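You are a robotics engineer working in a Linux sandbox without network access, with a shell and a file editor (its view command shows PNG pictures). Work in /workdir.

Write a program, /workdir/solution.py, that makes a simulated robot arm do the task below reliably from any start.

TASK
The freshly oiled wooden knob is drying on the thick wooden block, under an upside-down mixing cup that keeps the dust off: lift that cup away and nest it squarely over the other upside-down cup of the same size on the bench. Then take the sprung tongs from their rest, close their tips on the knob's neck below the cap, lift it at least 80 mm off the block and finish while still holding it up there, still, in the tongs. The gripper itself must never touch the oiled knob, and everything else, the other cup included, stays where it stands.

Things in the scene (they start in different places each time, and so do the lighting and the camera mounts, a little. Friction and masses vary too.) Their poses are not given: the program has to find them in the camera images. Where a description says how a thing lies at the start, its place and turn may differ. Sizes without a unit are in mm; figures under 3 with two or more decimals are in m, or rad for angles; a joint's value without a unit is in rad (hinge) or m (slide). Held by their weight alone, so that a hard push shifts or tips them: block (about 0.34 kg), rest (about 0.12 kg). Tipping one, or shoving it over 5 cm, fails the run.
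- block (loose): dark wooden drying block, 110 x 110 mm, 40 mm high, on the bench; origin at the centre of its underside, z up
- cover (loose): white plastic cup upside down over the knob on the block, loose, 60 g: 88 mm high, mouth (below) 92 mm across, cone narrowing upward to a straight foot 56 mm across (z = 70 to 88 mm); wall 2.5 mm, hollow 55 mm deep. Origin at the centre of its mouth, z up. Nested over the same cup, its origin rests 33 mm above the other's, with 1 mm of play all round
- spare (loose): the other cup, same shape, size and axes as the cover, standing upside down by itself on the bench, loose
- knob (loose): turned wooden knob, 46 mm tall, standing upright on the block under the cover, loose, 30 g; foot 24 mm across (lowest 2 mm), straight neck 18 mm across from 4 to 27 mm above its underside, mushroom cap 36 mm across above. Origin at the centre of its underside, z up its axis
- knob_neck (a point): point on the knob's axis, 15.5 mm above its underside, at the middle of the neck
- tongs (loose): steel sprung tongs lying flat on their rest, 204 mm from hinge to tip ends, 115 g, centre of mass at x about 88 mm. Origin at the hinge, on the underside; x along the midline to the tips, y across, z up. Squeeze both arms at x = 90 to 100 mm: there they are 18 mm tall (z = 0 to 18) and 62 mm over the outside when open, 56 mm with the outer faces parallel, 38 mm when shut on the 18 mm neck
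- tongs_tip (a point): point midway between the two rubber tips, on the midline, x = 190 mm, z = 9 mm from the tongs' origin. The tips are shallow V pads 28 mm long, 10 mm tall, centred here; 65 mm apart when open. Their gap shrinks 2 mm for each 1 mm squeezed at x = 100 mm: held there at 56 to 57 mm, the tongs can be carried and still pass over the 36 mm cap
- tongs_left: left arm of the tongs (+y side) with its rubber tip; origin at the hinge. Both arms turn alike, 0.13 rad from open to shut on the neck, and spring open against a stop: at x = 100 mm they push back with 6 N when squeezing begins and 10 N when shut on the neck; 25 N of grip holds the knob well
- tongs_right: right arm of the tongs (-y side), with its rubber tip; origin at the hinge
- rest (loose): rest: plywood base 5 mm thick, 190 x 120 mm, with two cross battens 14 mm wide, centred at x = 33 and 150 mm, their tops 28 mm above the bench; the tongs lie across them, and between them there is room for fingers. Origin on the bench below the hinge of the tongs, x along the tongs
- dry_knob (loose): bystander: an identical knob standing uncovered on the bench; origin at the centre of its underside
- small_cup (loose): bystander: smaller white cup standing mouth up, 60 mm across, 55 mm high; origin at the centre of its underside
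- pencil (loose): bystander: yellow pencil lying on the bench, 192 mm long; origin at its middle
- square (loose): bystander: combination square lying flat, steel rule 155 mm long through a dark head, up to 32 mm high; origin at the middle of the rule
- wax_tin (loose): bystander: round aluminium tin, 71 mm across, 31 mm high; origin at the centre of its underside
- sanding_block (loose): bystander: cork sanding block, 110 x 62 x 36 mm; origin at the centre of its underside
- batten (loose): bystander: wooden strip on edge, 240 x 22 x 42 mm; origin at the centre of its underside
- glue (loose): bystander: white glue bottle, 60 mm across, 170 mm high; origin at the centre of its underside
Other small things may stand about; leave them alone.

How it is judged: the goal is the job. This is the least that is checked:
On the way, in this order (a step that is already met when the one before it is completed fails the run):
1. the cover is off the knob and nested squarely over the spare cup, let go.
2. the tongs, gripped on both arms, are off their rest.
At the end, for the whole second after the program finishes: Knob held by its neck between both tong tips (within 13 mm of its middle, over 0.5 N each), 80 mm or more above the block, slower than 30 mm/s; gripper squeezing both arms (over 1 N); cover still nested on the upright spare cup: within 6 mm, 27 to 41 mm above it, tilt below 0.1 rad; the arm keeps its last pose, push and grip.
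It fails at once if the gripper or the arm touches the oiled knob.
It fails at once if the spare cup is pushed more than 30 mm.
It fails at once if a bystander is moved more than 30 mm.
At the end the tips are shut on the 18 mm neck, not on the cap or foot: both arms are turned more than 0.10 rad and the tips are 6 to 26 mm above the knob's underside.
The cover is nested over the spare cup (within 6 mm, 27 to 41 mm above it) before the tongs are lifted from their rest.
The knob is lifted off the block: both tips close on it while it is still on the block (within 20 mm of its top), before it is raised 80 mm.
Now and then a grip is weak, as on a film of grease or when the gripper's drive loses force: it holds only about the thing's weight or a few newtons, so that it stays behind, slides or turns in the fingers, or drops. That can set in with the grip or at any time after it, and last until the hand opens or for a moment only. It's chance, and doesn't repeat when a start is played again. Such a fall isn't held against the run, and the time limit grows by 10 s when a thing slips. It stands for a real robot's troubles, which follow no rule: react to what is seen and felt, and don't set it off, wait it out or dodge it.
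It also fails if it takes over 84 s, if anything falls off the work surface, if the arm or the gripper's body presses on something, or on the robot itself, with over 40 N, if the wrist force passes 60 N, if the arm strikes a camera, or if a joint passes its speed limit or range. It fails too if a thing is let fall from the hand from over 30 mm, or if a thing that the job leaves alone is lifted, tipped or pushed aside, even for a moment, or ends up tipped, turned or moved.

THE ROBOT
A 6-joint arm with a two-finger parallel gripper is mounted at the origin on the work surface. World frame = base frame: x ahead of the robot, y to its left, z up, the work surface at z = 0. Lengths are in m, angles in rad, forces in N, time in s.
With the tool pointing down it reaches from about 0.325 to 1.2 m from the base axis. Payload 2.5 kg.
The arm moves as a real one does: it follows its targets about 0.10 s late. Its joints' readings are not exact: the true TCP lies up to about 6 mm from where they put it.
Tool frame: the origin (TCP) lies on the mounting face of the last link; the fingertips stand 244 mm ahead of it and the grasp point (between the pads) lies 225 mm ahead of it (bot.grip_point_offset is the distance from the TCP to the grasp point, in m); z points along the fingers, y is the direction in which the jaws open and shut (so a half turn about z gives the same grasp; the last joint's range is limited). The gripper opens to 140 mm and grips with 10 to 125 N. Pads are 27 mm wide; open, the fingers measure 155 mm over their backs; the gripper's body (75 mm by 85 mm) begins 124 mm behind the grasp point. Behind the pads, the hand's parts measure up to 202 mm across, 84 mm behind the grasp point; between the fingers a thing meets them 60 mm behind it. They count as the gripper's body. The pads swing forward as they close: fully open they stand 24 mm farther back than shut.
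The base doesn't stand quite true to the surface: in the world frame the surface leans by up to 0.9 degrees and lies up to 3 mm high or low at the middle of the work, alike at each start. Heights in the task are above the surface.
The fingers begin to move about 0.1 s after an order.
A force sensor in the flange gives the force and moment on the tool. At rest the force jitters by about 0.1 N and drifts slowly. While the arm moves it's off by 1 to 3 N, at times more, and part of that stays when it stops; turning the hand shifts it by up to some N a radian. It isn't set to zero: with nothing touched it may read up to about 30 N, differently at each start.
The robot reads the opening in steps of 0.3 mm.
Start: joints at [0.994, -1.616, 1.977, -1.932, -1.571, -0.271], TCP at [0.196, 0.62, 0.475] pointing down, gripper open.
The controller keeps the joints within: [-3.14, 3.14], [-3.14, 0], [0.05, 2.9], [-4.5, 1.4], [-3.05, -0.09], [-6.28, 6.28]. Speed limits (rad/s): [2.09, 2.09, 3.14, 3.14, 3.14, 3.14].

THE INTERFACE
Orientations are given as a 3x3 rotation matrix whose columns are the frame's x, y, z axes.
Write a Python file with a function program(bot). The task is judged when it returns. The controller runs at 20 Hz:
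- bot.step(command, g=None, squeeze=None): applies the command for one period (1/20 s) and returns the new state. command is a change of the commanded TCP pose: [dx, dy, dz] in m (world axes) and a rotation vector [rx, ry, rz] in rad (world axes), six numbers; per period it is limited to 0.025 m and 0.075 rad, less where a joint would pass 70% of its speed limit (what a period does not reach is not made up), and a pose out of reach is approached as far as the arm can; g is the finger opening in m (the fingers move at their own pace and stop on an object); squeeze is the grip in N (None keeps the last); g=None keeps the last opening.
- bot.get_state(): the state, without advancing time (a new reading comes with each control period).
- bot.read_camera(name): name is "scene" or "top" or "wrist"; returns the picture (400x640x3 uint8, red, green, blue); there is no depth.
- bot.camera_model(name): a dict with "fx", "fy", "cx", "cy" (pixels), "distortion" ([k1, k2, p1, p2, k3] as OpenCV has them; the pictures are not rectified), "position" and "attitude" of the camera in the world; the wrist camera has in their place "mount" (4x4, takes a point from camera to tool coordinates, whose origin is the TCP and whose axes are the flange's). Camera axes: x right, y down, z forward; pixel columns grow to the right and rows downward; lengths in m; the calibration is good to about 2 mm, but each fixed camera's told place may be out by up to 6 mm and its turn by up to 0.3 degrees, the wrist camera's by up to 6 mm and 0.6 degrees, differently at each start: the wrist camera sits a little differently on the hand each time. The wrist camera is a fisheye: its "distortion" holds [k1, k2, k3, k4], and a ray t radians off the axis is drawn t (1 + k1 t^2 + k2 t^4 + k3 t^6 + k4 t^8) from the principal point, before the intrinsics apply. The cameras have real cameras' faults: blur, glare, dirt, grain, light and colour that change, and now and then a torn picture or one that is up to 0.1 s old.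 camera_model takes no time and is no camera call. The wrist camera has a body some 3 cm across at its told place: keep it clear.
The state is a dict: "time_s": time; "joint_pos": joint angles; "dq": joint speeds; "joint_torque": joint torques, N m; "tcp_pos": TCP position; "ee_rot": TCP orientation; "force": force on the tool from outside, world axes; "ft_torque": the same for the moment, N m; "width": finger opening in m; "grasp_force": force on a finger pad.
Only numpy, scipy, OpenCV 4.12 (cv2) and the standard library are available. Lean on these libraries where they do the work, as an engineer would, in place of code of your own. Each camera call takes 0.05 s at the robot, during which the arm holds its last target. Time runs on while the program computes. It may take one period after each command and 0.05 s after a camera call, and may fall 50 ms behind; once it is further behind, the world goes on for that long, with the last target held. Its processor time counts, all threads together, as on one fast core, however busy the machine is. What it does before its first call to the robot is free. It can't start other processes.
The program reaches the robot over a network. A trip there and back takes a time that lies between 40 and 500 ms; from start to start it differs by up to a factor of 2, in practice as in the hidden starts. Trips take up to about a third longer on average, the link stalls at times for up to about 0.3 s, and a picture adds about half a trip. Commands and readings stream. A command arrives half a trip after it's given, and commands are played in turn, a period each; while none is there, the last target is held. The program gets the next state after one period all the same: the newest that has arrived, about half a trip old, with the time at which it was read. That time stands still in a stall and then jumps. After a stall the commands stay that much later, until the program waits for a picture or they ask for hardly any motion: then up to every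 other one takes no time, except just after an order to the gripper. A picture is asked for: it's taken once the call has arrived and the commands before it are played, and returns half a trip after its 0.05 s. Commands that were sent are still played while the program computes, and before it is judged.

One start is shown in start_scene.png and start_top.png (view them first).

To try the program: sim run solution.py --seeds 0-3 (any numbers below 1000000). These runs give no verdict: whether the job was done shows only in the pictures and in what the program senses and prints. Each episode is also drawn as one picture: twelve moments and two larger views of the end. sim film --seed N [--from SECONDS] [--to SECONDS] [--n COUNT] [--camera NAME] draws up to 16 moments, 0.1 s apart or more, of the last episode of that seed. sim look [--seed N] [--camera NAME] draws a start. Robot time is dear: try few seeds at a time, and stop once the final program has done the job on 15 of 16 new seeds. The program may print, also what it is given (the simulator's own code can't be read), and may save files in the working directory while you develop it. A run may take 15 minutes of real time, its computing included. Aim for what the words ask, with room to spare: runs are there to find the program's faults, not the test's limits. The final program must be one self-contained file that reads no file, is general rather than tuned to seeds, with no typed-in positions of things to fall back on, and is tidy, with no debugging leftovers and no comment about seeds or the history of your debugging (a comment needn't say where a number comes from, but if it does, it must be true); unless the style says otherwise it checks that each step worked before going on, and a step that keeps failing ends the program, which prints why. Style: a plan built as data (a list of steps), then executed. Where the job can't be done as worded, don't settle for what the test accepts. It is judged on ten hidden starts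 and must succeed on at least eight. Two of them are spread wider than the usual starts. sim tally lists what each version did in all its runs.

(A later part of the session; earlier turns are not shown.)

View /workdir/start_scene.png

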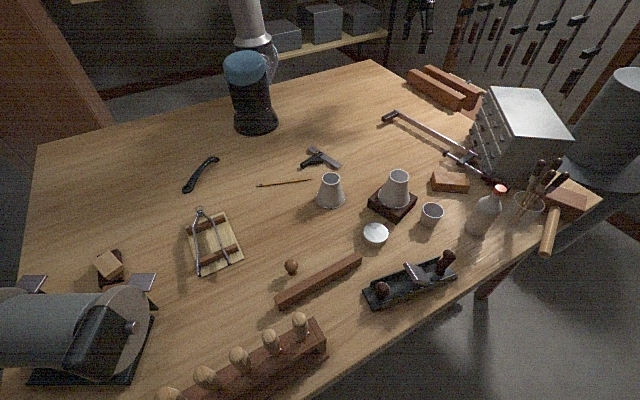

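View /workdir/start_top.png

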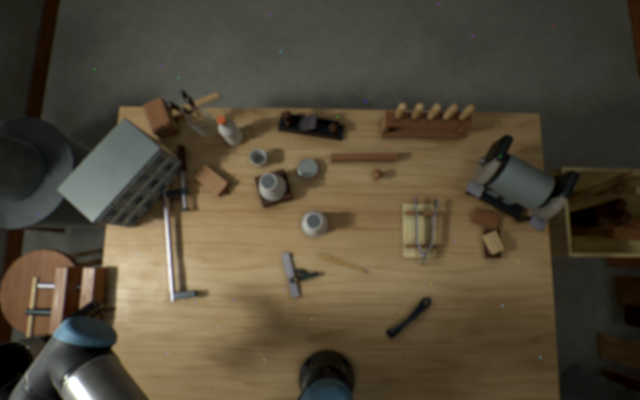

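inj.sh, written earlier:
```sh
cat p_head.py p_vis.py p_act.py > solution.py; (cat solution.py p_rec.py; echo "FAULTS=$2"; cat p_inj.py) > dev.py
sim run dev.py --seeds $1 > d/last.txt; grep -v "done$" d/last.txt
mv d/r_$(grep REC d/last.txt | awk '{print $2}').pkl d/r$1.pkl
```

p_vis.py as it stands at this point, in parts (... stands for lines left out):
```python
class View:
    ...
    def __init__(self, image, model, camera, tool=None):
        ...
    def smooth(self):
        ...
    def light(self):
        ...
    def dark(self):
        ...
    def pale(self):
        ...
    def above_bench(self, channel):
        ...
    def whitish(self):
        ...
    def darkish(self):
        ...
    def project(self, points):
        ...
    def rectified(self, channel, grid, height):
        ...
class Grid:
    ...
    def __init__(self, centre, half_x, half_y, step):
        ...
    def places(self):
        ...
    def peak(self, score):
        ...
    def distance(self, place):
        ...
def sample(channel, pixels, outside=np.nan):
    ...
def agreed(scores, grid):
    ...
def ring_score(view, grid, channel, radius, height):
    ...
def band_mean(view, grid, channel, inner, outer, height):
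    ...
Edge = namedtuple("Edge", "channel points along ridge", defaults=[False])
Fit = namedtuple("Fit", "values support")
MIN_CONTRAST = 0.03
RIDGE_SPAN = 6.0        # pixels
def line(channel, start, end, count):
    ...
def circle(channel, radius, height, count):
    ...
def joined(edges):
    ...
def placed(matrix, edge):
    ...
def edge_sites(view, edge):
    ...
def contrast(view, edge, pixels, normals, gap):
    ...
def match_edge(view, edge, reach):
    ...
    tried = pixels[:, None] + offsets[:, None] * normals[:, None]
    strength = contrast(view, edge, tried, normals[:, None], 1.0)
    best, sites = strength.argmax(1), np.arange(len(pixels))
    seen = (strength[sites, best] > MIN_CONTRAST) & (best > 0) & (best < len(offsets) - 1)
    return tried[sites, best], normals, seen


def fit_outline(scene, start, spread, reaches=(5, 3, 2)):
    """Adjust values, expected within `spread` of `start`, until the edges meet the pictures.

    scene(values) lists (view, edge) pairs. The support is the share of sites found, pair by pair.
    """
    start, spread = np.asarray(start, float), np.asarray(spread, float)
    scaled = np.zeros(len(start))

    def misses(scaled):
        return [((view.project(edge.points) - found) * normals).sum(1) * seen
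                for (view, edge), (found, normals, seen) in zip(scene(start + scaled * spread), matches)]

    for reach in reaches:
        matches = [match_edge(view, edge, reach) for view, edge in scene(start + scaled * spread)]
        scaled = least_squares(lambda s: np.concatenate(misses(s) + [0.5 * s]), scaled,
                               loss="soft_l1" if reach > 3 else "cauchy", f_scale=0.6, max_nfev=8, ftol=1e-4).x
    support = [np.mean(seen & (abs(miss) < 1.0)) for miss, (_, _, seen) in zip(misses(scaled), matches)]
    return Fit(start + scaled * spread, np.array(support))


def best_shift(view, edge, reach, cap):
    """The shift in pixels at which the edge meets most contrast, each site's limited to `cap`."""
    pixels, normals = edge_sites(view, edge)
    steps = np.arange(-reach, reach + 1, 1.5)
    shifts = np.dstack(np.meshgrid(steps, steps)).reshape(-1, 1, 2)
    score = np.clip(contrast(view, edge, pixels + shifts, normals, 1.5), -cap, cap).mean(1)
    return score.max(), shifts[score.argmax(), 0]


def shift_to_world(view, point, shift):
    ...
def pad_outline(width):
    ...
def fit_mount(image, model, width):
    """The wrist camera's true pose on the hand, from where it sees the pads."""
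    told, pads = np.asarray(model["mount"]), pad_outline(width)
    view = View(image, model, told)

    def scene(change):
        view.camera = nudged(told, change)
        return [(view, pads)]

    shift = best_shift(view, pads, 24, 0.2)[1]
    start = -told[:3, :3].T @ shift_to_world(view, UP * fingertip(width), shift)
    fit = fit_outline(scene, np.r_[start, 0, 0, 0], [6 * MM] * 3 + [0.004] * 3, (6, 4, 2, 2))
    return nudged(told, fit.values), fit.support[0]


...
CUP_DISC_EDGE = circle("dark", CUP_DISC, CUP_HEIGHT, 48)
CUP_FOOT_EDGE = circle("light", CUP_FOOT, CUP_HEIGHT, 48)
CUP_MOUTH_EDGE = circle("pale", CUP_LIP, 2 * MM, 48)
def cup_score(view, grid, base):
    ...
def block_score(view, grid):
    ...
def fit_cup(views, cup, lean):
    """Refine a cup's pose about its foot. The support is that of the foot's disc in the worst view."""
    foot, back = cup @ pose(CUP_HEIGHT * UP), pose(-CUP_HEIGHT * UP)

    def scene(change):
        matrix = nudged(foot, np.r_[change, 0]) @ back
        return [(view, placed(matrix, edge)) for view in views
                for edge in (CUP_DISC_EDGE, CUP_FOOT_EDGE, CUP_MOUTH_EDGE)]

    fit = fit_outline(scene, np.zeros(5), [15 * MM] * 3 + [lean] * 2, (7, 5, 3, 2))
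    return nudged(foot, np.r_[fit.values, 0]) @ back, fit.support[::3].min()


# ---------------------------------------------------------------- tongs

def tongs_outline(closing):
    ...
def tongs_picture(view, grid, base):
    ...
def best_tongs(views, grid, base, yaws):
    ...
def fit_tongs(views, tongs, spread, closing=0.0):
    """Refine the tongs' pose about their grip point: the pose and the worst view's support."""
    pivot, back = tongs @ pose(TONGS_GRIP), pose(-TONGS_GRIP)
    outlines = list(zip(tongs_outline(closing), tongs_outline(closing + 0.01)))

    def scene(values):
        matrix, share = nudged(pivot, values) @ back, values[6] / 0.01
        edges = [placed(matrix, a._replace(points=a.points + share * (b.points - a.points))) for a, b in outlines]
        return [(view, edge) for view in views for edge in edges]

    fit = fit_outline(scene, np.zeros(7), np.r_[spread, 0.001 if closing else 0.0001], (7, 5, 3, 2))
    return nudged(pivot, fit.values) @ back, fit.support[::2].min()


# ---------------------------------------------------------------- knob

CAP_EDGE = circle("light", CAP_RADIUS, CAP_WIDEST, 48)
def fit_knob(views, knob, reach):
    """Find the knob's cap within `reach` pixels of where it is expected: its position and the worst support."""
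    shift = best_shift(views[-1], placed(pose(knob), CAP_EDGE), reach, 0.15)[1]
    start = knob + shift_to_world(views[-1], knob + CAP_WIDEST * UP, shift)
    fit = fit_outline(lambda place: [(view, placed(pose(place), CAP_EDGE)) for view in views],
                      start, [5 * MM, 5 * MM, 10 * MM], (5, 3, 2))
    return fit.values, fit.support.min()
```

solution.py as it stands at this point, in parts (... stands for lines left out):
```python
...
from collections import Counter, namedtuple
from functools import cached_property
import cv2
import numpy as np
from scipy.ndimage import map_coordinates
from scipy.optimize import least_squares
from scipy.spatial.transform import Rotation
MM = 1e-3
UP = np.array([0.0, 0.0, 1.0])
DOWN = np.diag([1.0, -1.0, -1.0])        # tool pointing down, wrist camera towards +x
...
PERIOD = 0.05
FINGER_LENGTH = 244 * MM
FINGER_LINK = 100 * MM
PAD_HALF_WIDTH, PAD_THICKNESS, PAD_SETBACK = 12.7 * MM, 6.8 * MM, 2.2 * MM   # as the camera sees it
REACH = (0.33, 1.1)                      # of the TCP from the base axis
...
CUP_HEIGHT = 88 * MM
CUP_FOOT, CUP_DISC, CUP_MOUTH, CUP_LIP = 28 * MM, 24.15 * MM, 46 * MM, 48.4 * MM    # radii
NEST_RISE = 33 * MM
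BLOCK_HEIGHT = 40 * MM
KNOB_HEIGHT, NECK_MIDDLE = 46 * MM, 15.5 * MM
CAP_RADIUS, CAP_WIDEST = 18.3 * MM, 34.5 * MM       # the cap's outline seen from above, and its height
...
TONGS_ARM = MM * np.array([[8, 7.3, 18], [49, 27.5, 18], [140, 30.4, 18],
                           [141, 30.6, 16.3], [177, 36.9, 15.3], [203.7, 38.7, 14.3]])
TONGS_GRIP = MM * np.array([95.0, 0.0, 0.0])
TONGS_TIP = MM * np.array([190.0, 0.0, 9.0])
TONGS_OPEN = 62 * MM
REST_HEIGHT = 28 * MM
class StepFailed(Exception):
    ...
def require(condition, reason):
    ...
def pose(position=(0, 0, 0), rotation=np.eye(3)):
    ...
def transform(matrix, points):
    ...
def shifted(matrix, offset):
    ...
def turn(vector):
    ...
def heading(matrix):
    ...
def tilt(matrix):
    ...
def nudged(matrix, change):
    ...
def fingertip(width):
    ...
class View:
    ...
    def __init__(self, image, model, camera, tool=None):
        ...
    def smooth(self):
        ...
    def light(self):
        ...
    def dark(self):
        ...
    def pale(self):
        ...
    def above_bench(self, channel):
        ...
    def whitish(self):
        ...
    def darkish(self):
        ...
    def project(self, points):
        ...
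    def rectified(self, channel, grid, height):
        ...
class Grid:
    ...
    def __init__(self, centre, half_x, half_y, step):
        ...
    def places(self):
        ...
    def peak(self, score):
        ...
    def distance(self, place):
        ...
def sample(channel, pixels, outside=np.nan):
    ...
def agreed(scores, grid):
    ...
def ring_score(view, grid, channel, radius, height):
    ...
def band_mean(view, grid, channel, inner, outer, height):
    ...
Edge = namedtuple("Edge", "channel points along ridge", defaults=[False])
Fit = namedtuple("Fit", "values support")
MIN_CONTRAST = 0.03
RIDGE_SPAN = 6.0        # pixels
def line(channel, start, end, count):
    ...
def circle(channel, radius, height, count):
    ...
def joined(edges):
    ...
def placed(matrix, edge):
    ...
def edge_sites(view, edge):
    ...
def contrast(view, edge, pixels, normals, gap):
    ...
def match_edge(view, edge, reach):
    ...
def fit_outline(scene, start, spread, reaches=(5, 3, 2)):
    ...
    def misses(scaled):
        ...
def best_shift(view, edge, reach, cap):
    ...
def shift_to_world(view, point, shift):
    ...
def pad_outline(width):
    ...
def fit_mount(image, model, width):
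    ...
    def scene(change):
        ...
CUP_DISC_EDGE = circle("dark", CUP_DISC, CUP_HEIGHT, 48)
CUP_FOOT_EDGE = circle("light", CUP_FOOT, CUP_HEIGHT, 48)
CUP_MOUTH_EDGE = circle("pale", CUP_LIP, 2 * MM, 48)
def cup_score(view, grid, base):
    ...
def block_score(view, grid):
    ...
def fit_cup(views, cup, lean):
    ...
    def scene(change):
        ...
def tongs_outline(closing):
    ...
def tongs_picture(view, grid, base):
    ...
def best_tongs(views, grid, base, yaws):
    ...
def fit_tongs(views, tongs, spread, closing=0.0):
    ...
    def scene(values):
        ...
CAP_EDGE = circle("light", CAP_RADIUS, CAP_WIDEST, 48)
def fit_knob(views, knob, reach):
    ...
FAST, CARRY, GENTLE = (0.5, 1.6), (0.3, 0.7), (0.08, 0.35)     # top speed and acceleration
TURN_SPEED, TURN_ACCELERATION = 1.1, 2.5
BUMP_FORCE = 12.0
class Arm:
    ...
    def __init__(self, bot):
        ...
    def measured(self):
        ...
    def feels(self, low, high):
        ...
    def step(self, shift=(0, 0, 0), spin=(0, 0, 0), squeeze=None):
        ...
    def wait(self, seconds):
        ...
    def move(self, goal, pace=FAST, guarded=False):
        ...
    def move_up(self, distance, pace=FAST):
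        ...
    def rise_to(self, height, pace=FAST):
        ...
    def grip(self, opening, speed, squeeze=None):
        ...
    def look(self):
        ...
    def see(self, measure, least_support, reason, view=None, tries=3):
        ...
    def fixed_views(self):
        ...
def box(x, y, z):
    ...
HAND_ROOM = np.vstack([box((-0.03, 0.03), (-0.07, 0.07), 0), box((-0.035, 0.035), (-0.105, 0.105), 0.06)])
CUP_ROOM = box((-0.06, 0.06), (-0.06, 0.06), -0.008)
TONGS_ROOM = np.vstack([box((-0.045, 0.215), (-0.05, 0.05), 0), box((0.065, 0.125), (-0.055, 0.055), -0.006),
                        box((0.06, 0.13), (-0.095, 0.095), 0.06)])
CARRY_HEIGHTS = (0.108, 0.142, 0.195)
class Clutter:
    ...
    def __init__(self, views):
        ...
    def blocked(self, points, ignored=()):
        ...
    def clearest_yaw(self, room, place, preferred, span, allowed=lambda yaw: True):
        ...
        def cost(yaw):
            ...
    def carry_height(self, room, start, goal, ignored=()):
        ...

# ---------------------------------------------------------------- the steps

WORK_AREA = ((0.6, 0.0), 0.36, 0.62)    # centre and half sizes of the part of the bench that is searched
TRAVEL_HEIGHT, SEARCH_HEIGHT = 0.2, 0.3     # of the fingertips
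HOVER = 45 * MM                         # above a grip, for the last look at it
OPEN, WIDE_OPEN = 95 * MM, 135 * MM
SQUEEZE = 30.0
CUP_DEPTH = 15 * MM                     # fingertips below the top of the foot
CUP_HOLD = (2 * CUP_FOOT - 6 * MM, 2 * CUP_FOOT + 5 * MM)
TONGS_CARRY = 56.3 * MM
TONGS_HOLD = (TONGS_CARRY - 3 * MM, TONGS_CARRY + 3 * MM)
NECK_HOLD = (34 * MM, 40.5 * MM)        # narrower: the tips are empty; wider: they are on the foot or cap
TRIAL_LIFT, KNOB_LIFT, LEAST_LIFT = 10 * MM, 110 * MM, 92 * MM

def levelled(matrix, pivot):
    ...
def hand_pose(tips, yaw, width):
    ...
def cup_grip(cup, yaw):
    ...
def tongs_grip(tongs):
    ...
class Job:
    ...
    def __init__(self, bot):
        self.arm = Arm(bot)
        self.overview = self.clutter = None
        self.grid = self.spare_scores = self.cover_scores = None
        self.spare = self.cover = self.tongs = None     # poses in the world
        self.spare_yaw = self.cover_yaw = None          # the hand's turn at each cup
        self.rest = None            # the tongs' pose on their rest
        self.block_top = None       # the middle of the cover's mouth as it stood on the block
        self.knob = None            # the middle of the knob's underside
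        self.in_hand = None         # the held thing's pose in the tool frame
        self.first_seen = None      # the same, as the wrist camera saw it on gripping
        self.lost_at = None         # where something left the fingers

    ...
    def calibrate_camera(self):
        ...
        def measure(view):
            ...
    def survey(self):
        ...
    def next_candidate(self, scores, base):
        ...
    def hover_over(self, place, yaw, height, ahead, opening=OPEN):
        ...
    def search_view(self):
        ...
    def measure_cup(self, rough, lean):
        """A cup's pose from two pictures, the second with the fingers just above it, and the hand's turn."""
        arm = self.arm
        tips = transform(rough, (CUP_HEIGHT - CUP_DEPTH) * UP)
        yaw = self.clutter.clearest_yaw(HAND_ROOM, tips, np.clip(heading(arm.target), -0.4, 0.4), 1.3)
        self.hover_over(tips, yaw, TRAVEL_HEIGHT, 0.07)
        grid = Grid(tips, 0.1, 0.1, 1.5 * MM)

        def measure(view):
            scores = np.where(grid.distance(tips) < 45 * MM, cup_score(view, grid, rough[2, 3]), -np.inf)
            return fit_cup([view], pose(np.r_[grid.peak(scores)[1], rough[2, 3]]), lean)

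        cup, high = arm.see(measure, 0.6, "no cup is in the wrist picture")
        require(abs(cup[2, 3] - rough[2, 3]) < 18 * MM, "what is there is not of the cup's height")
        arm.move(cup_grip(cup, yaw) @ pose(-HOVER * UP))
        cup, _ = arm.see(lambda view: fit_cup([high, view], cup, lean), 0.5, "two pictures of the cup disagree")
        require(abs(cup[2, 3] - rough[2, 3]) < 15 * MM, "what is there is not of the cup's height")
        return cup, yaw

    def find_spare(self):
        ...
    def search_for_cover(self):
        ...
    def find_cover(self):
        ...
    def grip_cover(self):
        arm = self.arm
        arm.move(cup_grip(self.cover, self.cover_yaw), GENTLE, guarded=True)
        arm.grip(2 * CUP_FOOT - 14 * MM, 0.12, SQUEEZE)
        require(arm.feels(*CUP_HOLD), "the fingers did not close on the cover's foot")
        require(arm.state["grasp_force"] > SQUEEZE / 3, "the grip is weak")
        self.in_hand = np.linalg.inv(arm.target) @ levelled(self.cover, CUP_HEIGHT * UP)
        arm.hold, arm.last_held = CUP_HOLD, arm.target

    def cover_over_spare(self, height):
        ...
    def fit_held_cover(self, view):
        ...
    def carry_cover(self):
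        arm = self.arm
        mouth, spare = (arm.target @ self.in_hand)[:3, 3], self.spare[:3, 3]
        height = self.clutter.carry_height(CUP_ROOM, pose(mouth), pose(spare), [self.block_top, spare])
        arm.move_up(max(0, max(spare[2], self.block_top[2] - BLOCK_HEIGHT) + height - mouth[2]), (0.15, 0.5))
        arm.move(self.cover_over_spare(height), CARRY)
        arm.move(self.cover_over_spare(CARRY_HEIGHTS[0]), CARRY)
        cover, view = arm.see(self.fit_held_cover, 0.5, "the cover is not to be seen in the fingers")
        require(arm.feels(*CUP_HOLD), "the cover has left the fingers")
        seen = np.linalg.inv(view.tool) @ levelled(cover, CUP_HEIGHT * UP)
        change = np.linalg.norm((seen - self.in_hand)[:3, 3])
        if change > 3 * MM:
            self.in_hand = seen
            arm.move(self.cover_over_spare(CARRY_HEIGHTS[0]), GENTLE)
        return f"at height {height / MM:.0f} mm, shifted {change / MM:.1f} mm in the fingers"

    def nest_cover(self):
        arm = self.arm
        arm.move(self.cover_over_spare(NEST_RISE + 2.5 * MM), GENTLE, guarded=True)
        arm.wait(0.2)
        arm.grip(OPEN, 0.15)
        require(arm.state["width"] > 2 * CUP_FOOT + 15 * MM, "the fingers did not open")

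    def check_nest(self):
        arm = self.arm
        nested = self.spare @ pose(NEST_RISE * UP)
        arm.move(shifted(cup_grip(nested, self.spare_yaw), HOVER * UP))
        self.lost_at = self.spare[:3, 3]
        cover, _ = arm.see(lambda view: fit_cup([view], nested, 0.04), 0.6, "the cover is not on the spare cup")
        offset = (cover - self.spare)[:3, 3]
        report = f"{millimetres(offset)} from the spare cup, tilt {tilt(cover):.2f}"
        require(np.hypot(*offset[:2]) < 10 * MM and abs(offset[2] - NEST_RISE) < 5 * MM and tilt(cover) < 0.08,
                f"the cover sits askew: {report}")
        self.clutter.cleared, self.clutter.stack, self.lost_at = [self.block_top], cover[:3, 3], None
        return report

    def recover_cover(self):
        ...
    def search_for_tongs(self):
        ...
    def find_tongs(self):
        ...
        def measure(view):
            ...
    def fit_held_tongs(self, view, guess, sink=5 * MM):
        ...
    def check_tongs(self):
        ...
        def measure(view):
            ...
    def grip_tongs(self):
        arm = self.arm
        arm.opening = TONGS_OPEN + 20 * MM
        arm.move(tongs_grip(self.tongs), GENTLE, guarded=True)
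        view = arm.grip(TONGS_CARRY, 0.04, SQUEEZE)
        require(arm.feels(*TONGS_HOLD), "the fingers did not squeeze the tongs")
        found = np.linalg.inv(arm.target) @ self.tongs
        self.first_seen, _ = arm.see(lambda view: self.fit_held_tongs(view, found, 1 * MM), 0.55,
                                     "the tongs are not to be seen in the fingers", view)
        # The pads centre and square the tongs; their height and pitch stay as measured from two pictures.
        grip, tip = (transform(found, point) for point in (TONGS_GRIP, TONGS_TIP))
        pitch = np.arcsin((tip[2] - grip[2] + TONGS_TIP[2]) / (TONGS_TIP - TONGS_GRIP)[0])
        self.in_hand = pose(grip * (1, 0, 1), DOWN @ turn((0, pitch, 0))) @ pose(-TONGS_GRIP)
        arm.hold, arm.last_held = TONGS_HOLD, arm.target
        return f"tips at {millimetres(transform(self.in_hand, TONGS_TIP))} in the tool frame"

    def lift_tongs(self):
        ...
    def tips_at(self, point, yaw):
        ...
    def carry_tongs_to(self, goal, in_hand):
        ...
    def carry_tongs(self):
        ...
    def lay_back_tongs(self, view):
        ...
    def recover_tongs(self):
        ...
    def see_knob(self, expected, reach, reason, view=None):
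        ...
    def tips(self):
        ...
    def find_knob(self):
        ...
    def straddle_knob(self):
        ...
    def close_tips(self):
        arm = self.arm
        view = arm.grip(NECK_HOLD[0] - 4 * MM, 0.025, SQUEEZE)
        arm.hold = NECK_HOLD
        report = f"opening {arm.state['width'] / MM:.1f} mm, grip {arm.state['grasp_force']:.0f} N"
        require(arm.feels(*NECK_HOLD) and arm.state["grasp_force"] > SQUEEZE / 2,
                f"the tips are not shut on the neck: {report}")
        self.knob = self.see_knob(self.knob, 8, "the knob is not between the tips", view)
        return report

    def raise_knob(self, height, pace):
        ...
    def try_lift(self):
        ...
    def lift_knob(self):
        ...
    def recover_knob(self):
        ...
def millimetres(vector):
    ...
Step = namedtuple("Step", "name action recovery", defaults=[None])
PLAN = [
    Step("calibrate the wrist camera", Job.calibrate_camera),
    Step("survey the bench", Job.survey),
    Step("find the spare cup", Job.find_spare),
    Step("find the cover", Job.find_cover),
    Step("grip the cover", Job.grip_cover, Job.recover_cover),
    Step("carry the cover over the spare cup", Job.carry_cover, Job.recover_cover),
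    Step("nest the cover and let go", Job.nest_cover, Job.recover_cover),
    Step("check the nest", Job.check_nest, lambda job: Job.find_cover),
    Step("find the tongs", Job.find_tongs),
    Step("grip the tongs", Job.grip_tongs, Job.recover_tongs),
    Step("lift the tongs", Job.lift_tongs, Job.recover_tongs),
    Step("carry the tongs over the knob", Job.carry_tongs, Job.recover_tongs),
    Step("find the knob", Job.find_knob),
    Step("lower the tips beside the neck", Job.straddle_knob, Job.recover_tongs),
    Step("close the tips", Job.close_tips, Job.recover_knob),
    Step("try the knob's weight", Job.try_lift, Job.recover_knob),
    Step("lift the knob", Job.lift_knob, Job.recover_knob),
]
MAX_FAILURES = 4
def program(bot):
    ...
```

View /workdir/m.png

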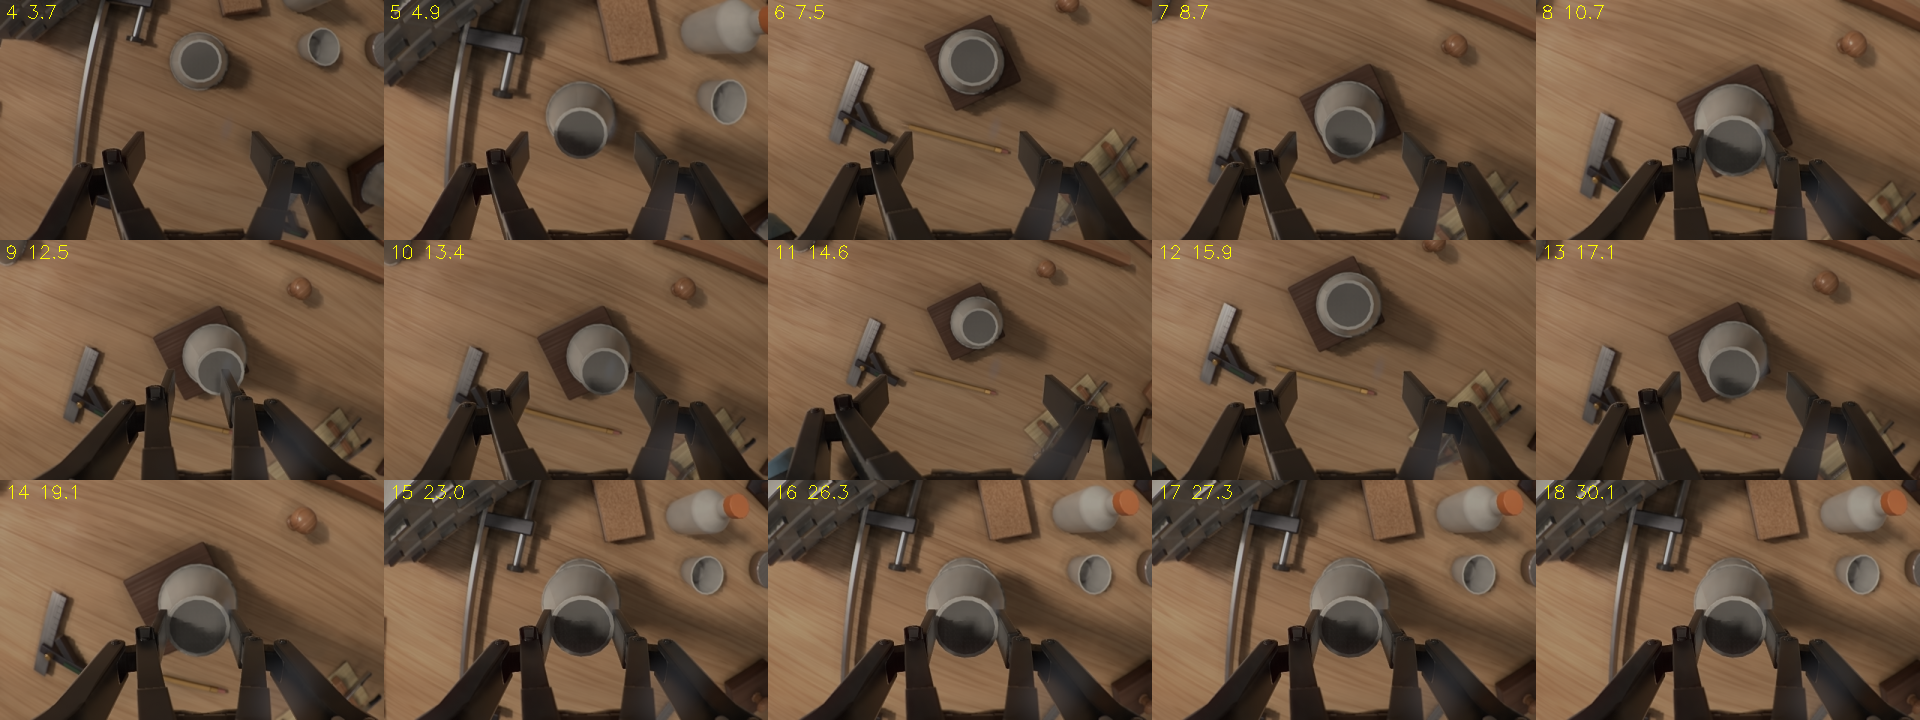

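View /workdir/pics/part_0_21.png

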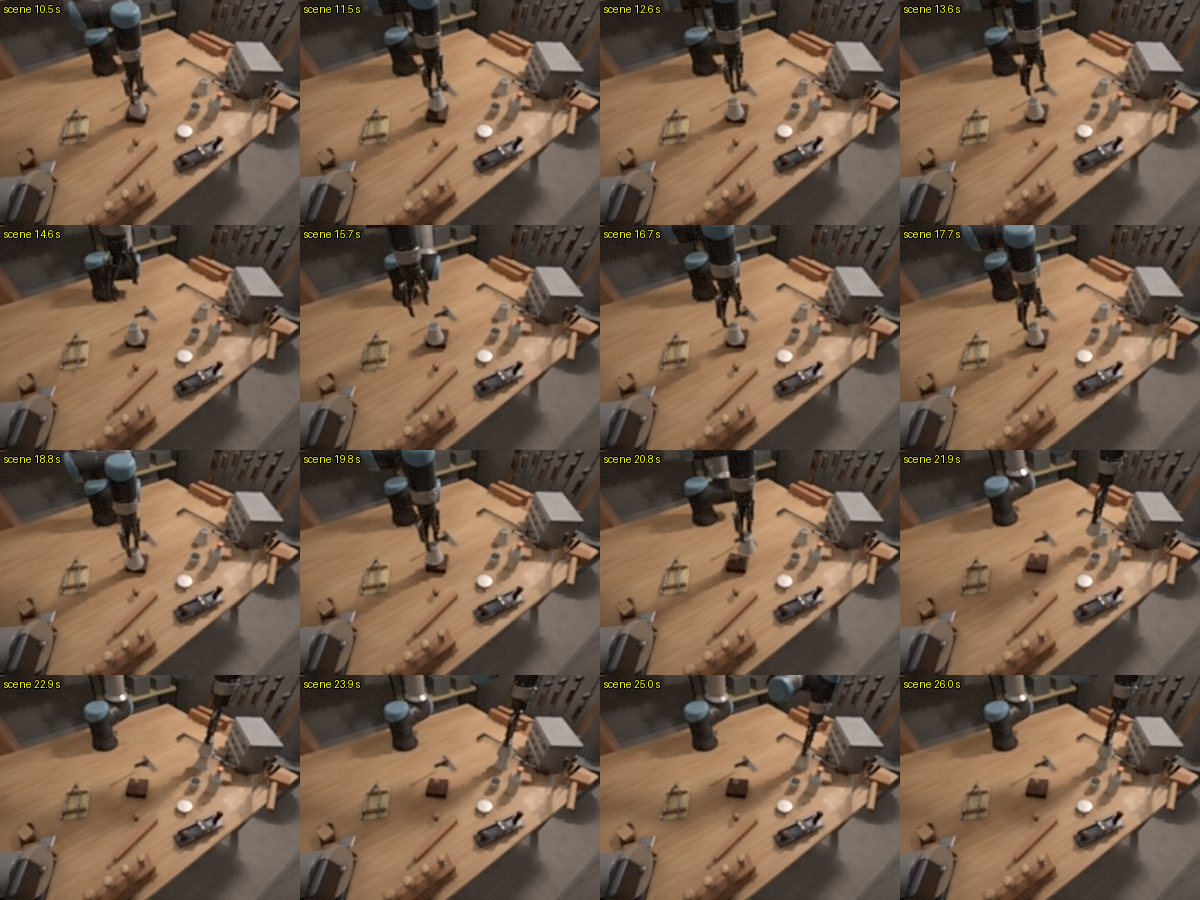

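```bash
cd /workdir; cat > t14.py <<'E'
exec(open('lib.py').read()); exec(open('p_act.py').read())
D,V=load(21); o=[]
H=np.linalg.inv(cup_grip(pose(),0))
print(H[:3,3])
for i in (8,14,15):
    v=V[i]; P,s=fit_cup([v],v.tool@H,.05); Q=np.linalg.inv(v.tool)@P; print(transform(Q,UP*.088)*1e3,Q[:2,2],s)
    for ch in (None,'pale'): o.append(draw(v,[placed(P,e) for e in (CUP_DISC_EDGE,CUP_FOOT_EDGE,CUP_MOUTH_EDGE)],(245,125,415,305),3.5,ch))
cv2.imwrite('m.png',mont(o[::2]+o[1::2],3))
print([(round(st['time_s'],2),round(st['tcp_pos'][2],4),round(st['force'][2],1)) for c,g,st in D['log'] if 24.6<st['time_s']<25.5])
E
python3 t14.py
```

View /workdir/m.png

```text
[ 0.   -0.    0.31]
[  0.43  -0.24 226.31] [ 0.   -0.02] 1.0
[  0.51  -0.22 225.8 ] [ 0.   -0.02] 1.0
[  2.52  -0.3  215.24] [ 0.03 -0.01] 0.6458333333333334
[(24.62, np.float64(0.3604), np.float64(-1.5)), (24.68, np.float64(0.3564), np.float64(-0.3)), (24.74, np.float64(0.3527), np.float64(-2.0)), (24.79, np.float64(0.3499), np.float64(-2.2)), (24.83, np.float64(0.3477), np.float64(1.5)), (24.87, np.float64(0.3463), np.float64(1.6)), (24.93, np.float64(0.3455), np.float64(48.0)), (24.99, np.float64(0.3451), np.float64(50.1)), (25.02, np.float64(0.3448), np.float64(47.0)), (25.09, np.float64(0.3446), np.float64(58.0)), (25.13, np.float64(0.3446), np.float64(53.0)), (25.18, np.float64(0.3449), np.float64(31.0)), (25.24, np.float64(0.3457), np.float64(-2.0)), (25.28, np.float64(0.347), np.float64(-3.1)), (25.34, np.float64(0.3517), np.float64(-3.6)), (25.39, np.float64(0.3575), np.float64(-2.5)), (25.43, np.float64(0.3619), np.float64(-1.6)), (25.48, np.float64(0.3703), np.float64(-1.1))]
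```

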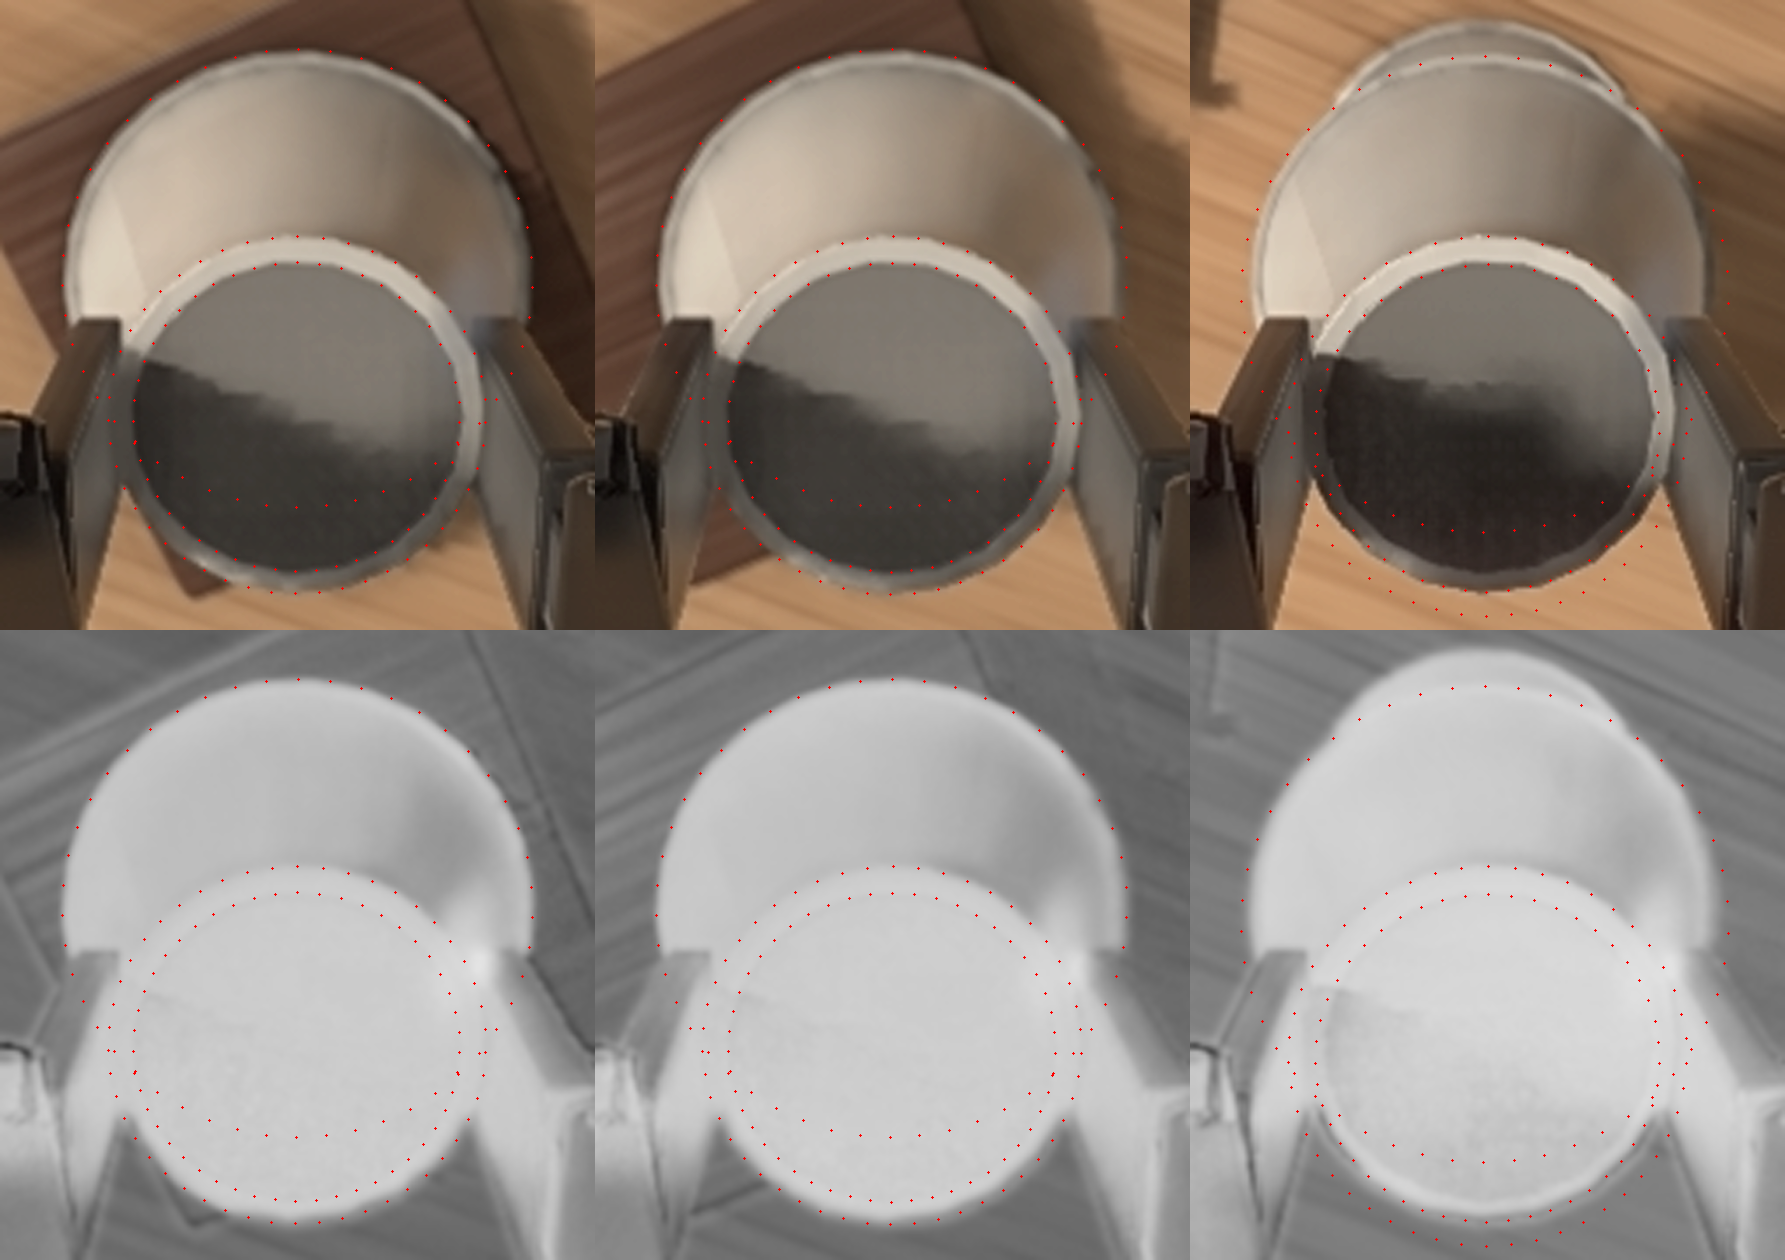

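```bash
cd /workdir; python3 - <<'E'
import pickle
D=pickle.load(open('d/r15.pkl','rb'))
print([(round(st['width']*1e3,1),round(st['grasp_force'],1)) for c,g,st in D['log'] if 9.6<st['time_s']<11.3])
s=open('p_vis.py').read()
def rep(a,b):
    global s
    assert s.count(a)==1,(s.count(a),a); s=s.replace(a,b)
def sect(a,b,new):
    global s
    i=s.index(a); j=s.index(b,i); s=s[:i]+new+s[j:]
sect('def fit_outline','def best_shift','''def fit_outline(scene, start, spread):
    """Adjust values, expected within `spread` of `start`, until the edges meet the pictures.

    scene(values) lists (view, edge) pairs. The support is the share of sites found, pair by pair.
    A wide search can be drawn to a shadow and a narrow one can fall short, so the better of both is kept.
    """
    start, spread = np.asarray(start, float), np.asarray(spread, float)

    def misses(scaled, matches):
        return [((view.project(edge.points) - found) * normals).sum(1) * seen
                for (view, edge), (found, normals, seen) in zip(scene(start + scaled * spread), matches)]

    def refine(reaches):
        scaled = np.zeros(len(start))
        for reach in reaches:
            matches = [match_edge(view, edge, reach) for view, edge in scene(start + scaled * spread)]
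            scaled = least_squares(lambda s: np.concatenate(misses(s, matches) + [0.5 * s]), scaled, f_scale=0.6,
                                   loss="soft_l1" if reach > 3 else "cauchy", max_nfev=8, ftol=1e-4).x
        support = [np.mean(seen & (abs(miss) < 1.0)) for miss, (_, _, seen) in zip(misses(scaled, matches), matches)]
        return Fit(start + scaled * spread, np.array(support))

    sites = [len(edge.points) for _, edge in scene(start)]
    return max(map(refine, [(3, 2, 2), (7, 5, 3, 2)]), key=lambda fit: fit.support @ sites)


''')
rep(", (6, 4, 2, 2))",")"); s=s.replace("* 2, (7, 5, 3, 2))","* 2)").replace("0.0001], (7, 5, 3, 2))","0.0001])"); rep(", (5, 3, 2))",")")
open('p_vis.py','w').write(s)
s=open('p_act.py').read()
rep("SQUEEZE = 30.0\n","CUP_SQUEEZE, TONGS_SQUEEZE = 18.0, 30.0\n")
rep("0.12, SQUEEZE)","0.12, CUP_SQUEEZE)"); rep("> SQUEEZE / 3,","> 0.6 * CUP_SQUEEZE,")
rep("0.04, SQUEEZE)","0.04, TONGS_SQUEEZE)"); rep("0.025, SQUEEZE)","0.025, TONGS_SQUEEZE)"); rep("> SQUEEZE / 2,","> 0.6 * TONGS_SQUEEZE,")
rep('''        arm.move(self.cover_over_spare(NEST_RISE + 2.5 * MM), GENTLE, guarded=True)
''','''        gap, self.nest_gap = self.nest_gap, self.nest_gap + 4 * MM      # a further try stops shorter
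        arm.move(self.cover_over_spare(NEST_RISE + gap), GENTLE, guarded=True)
''')
rep('''        self.rest = None  ''','''        self.nest_gap = 3 * MM      # how far above its seat the cover is let go
        self.rest = None  ''')
rep("self.fit_held_cover, 0.5,","self.fit_held_cover, 0.75,")
rep('arm.see(measure, 0.6, "no cup','arm.see(measure, 0.7, "no cup'); rep('cup, lean), 0.5, "two','cup, lean), 0.6, "two')
rep('''nested, 0.04), 0.6,''','''nested, 0.04), 0.7,''')
open('p_act.py','w').write(s)
E
cat > t15.py <<'E'
exec(open('lib.py').read()); exec(open('p_act.py').read())
H=np.linalg.inv(cup_grip(pose(),0))
for s in (6,7,8,9,10,11,12,13,14,15,20,21):
  D,V=load(s); out=[]
  for v in V:
    if v.tool is not None and .052<v.st['width']<.0555:
      P,su=fit_cup([v],v.tool@H,.05); Q=np.linalg.inv(v.tool)@P; out.append(f"{transform(Q,UP*.088)[2]*1e3:.1f}/{su:.2f}/{tilt(Q):.2f}")
  print(s,*out[:6])
E
python3 t15.py; bash inj.sh 21 "[('carry_cover',.6,.07,6),('lift_tongs',.2,.07,6),('try_lift',.1,.062,6)]"
```

```text
[(89.4, 0.0), (83.8, 0.0), (77.8, 0.0), (71.9, 0.0), (66.0, 0.0), (60.1, 0.0), (55.1, 12.0), (54.2, 29.8), (54.2, 29.8), (54.2, 29.8), (53.9, 30.5), (55.4, 6.8), (55.4, 6.8), (55.4, 6.8), (55.4, 6.8), (55.4, 6.8), (55.4, 6.8), (55.4, 6.8), (55.4, 6.8), (55.4, 6.8)]
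6 227.1/1.00/0.02 227.6/0.98/0.01
7 226.9/1.00/0.02 227.6/1.00/0.01
8 227.0/0.98/0.01 227.5/0.94/0.02
9 228.0/0.96/0.02 228.5/0.98/0.02
10 227.2/1.00/0.02 227.3/1.00/0.03
11 227.4/1.00/0.02 227.9/1.00/0.01
12 227.2/0.98/0.01 227.9/1.00/0.02
13 227.2/0.98/0.02 228.0/1.00/0.01
14 227.1/1.00/0.01 227.6/1.00/0.02
15 226.0/1.00/0.02 225.9/1.00/0.02 226.6/1.00/0.02 227.6/0.96/0.02
20 226.9/1.00/0.01 225.7/1.00/0.02 225.5/1.00/0.02
21 226.3/1.00/0.02 225.8/1.00/0.02 226.7/1.00/0.02 224.0/1.00/0.02 224.0/1.00/0.02 224.1/1.00/0.02
seed 21: ran (83.44 s, 3.38 s of it while the program computed)
  peaks (forces smoothed over 0.04 s; joint_speed as a share of its limit): {'wrist_N': 12.02, 'joint_speed': 0.54}
  printed:
      4.9 s  find the spare cup: at (574.3, 399.7, 1.2) mm
      8.8 s  find the cover: at (515.5, -32.5, 44.4) mm, tilt 0.02
       INJECT carry_cover 11.425
     12.1 s  carry the cover over the spare cup: FAILED, the grip gave way
     17.3 s  find the cover: at (525.8, -50.5, 44.4) mm, tilt 0.02
     23.3 s  carry the cover over the spare cup: at height 108 mm, shifted 0.5 mm in the fingers
     27.0 s  check the nest: (0.0, 0.3, 32.1) mm from the spare cup, tilt 0.02
     32.1 s  find the tongs: at (323.9, -305.8, 31.5) mm, heading -0.46, tilt 0.01
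     34.4 s  grip the tongs: tips at (95.1, 0.0, 230.0) mm in the tool frame
       INJECT lift_tongs 34.4917
     35.1 s  lift the tongs: FAILED, the grip gave way
     41.6 s  find the tongs: at (326.2, -301.7, 31.8) mm, heading -0.42, tilt 0.02
     43.9 s  grip the tongs: tips at (95.1, 0.0, 230.9) mm in the tool frame
     45.1 s  lift the tongs: tips drifted (-0.1, 0.1, -0.9) mm
     48.3 s  carry the tongs over the knob: at height 108 mm, heading -0.31, tips drifted (0.1, -0.0, -1.0) mm
     48.9 s  find the knob: at (516.2, -38.0, 47.3) mm
     51.2 s  lower the tips beside the neck: knob (-0.6, 0.4, -0.0) mm from the tips
     53.0 s  close the tips: opening 37.6 mm, grip 29 N
       INJECT try_lift 52.9917
     54.0 s  try the knob's weight: FAILED, the tips have lost the neck
     67.7 s  find the tongs: at (320.0, -305.6, 31.5) mm, heading -0.45, tilt 0.02
     70.0 s  grip the tongs: tips at (95.1, 0.0, 230.2) mm in the tool frame
     71.2 s  lift the tongs: tips drifted (-0.4, 0.1, -1.7) mm
     74.4 s  carry the tongs over the knob: at height 108 mm, heading -0.31, tips drifted (0.3, -0.2, -0.4) mm
     75.0 s  find the knob: at (516.8, -41.2, 47.7) mm
     77.3 s  lower the tips beside the neck: knob (-0.6, 0.5, -0.0) mm from the tips
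     79.1 s  close the tips: opening 37.6 mm, grip 29 N
     80.1 s  try the knob's weight: knob moved (0.1, -0.1, 9.0) mm
     82.0 s  lift the knob: knob moved (0.2, -0.1, 108.6) mm, opening 37.6 mm
    Done: the knob is held up in the tongs.
    REC b8102b
seed 21 drawn, picture: /workdir/pics/film_32_21.png
1 run
```

```bash
cd /workdir; cat > t16.py <<'E'
exec(open('lib.py').read()); exec(open('p_act.py').read())
o=[]
for s in (6,7,8,9,10,11,12,13,14,21):
    D,V=load(s); F=[v for v in V if v.tool is None]; W=[v for v in V if v.tool is not None and abs(v.tool[2,3]-.2-fingertip(.095))<.002][:2]; g=Grid((.6,.05),.35,.55,.004)
    r=[]
    for C,z in ((Clutter(F),.1),(Clutter(F+W),.1),(Clutter(F+W),.045)):
        P=np.dstack([g.places,np.full(g.places.shape[:2],z)]).reshape(-1,3); r.append(C.blocked(P).reshape(g.places.shape[:2]).T[::-1,::-1])
    im=np.dstack([F[1].rectified(F[1].smooth[...,k],g,.05).T[::-1,::-1] for k in (2,1,0)])*.6
    a=im.copy(); a[...,0]+=200*r[0]; a[...,2]+=200*r[1]; a[...,1]+=200*r[1]; b=im.copy(); b[...,1]+=220*r[2]
    o.append(np.hstack([a,b]))
cv2.imwrite('m2.png',cv2.resize(np.clip(mont(o,2),0,255).astype('u1'),None,fx=1.6,fy=1.6))
E
python3 t16.py
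```

View /workdir/m2.png

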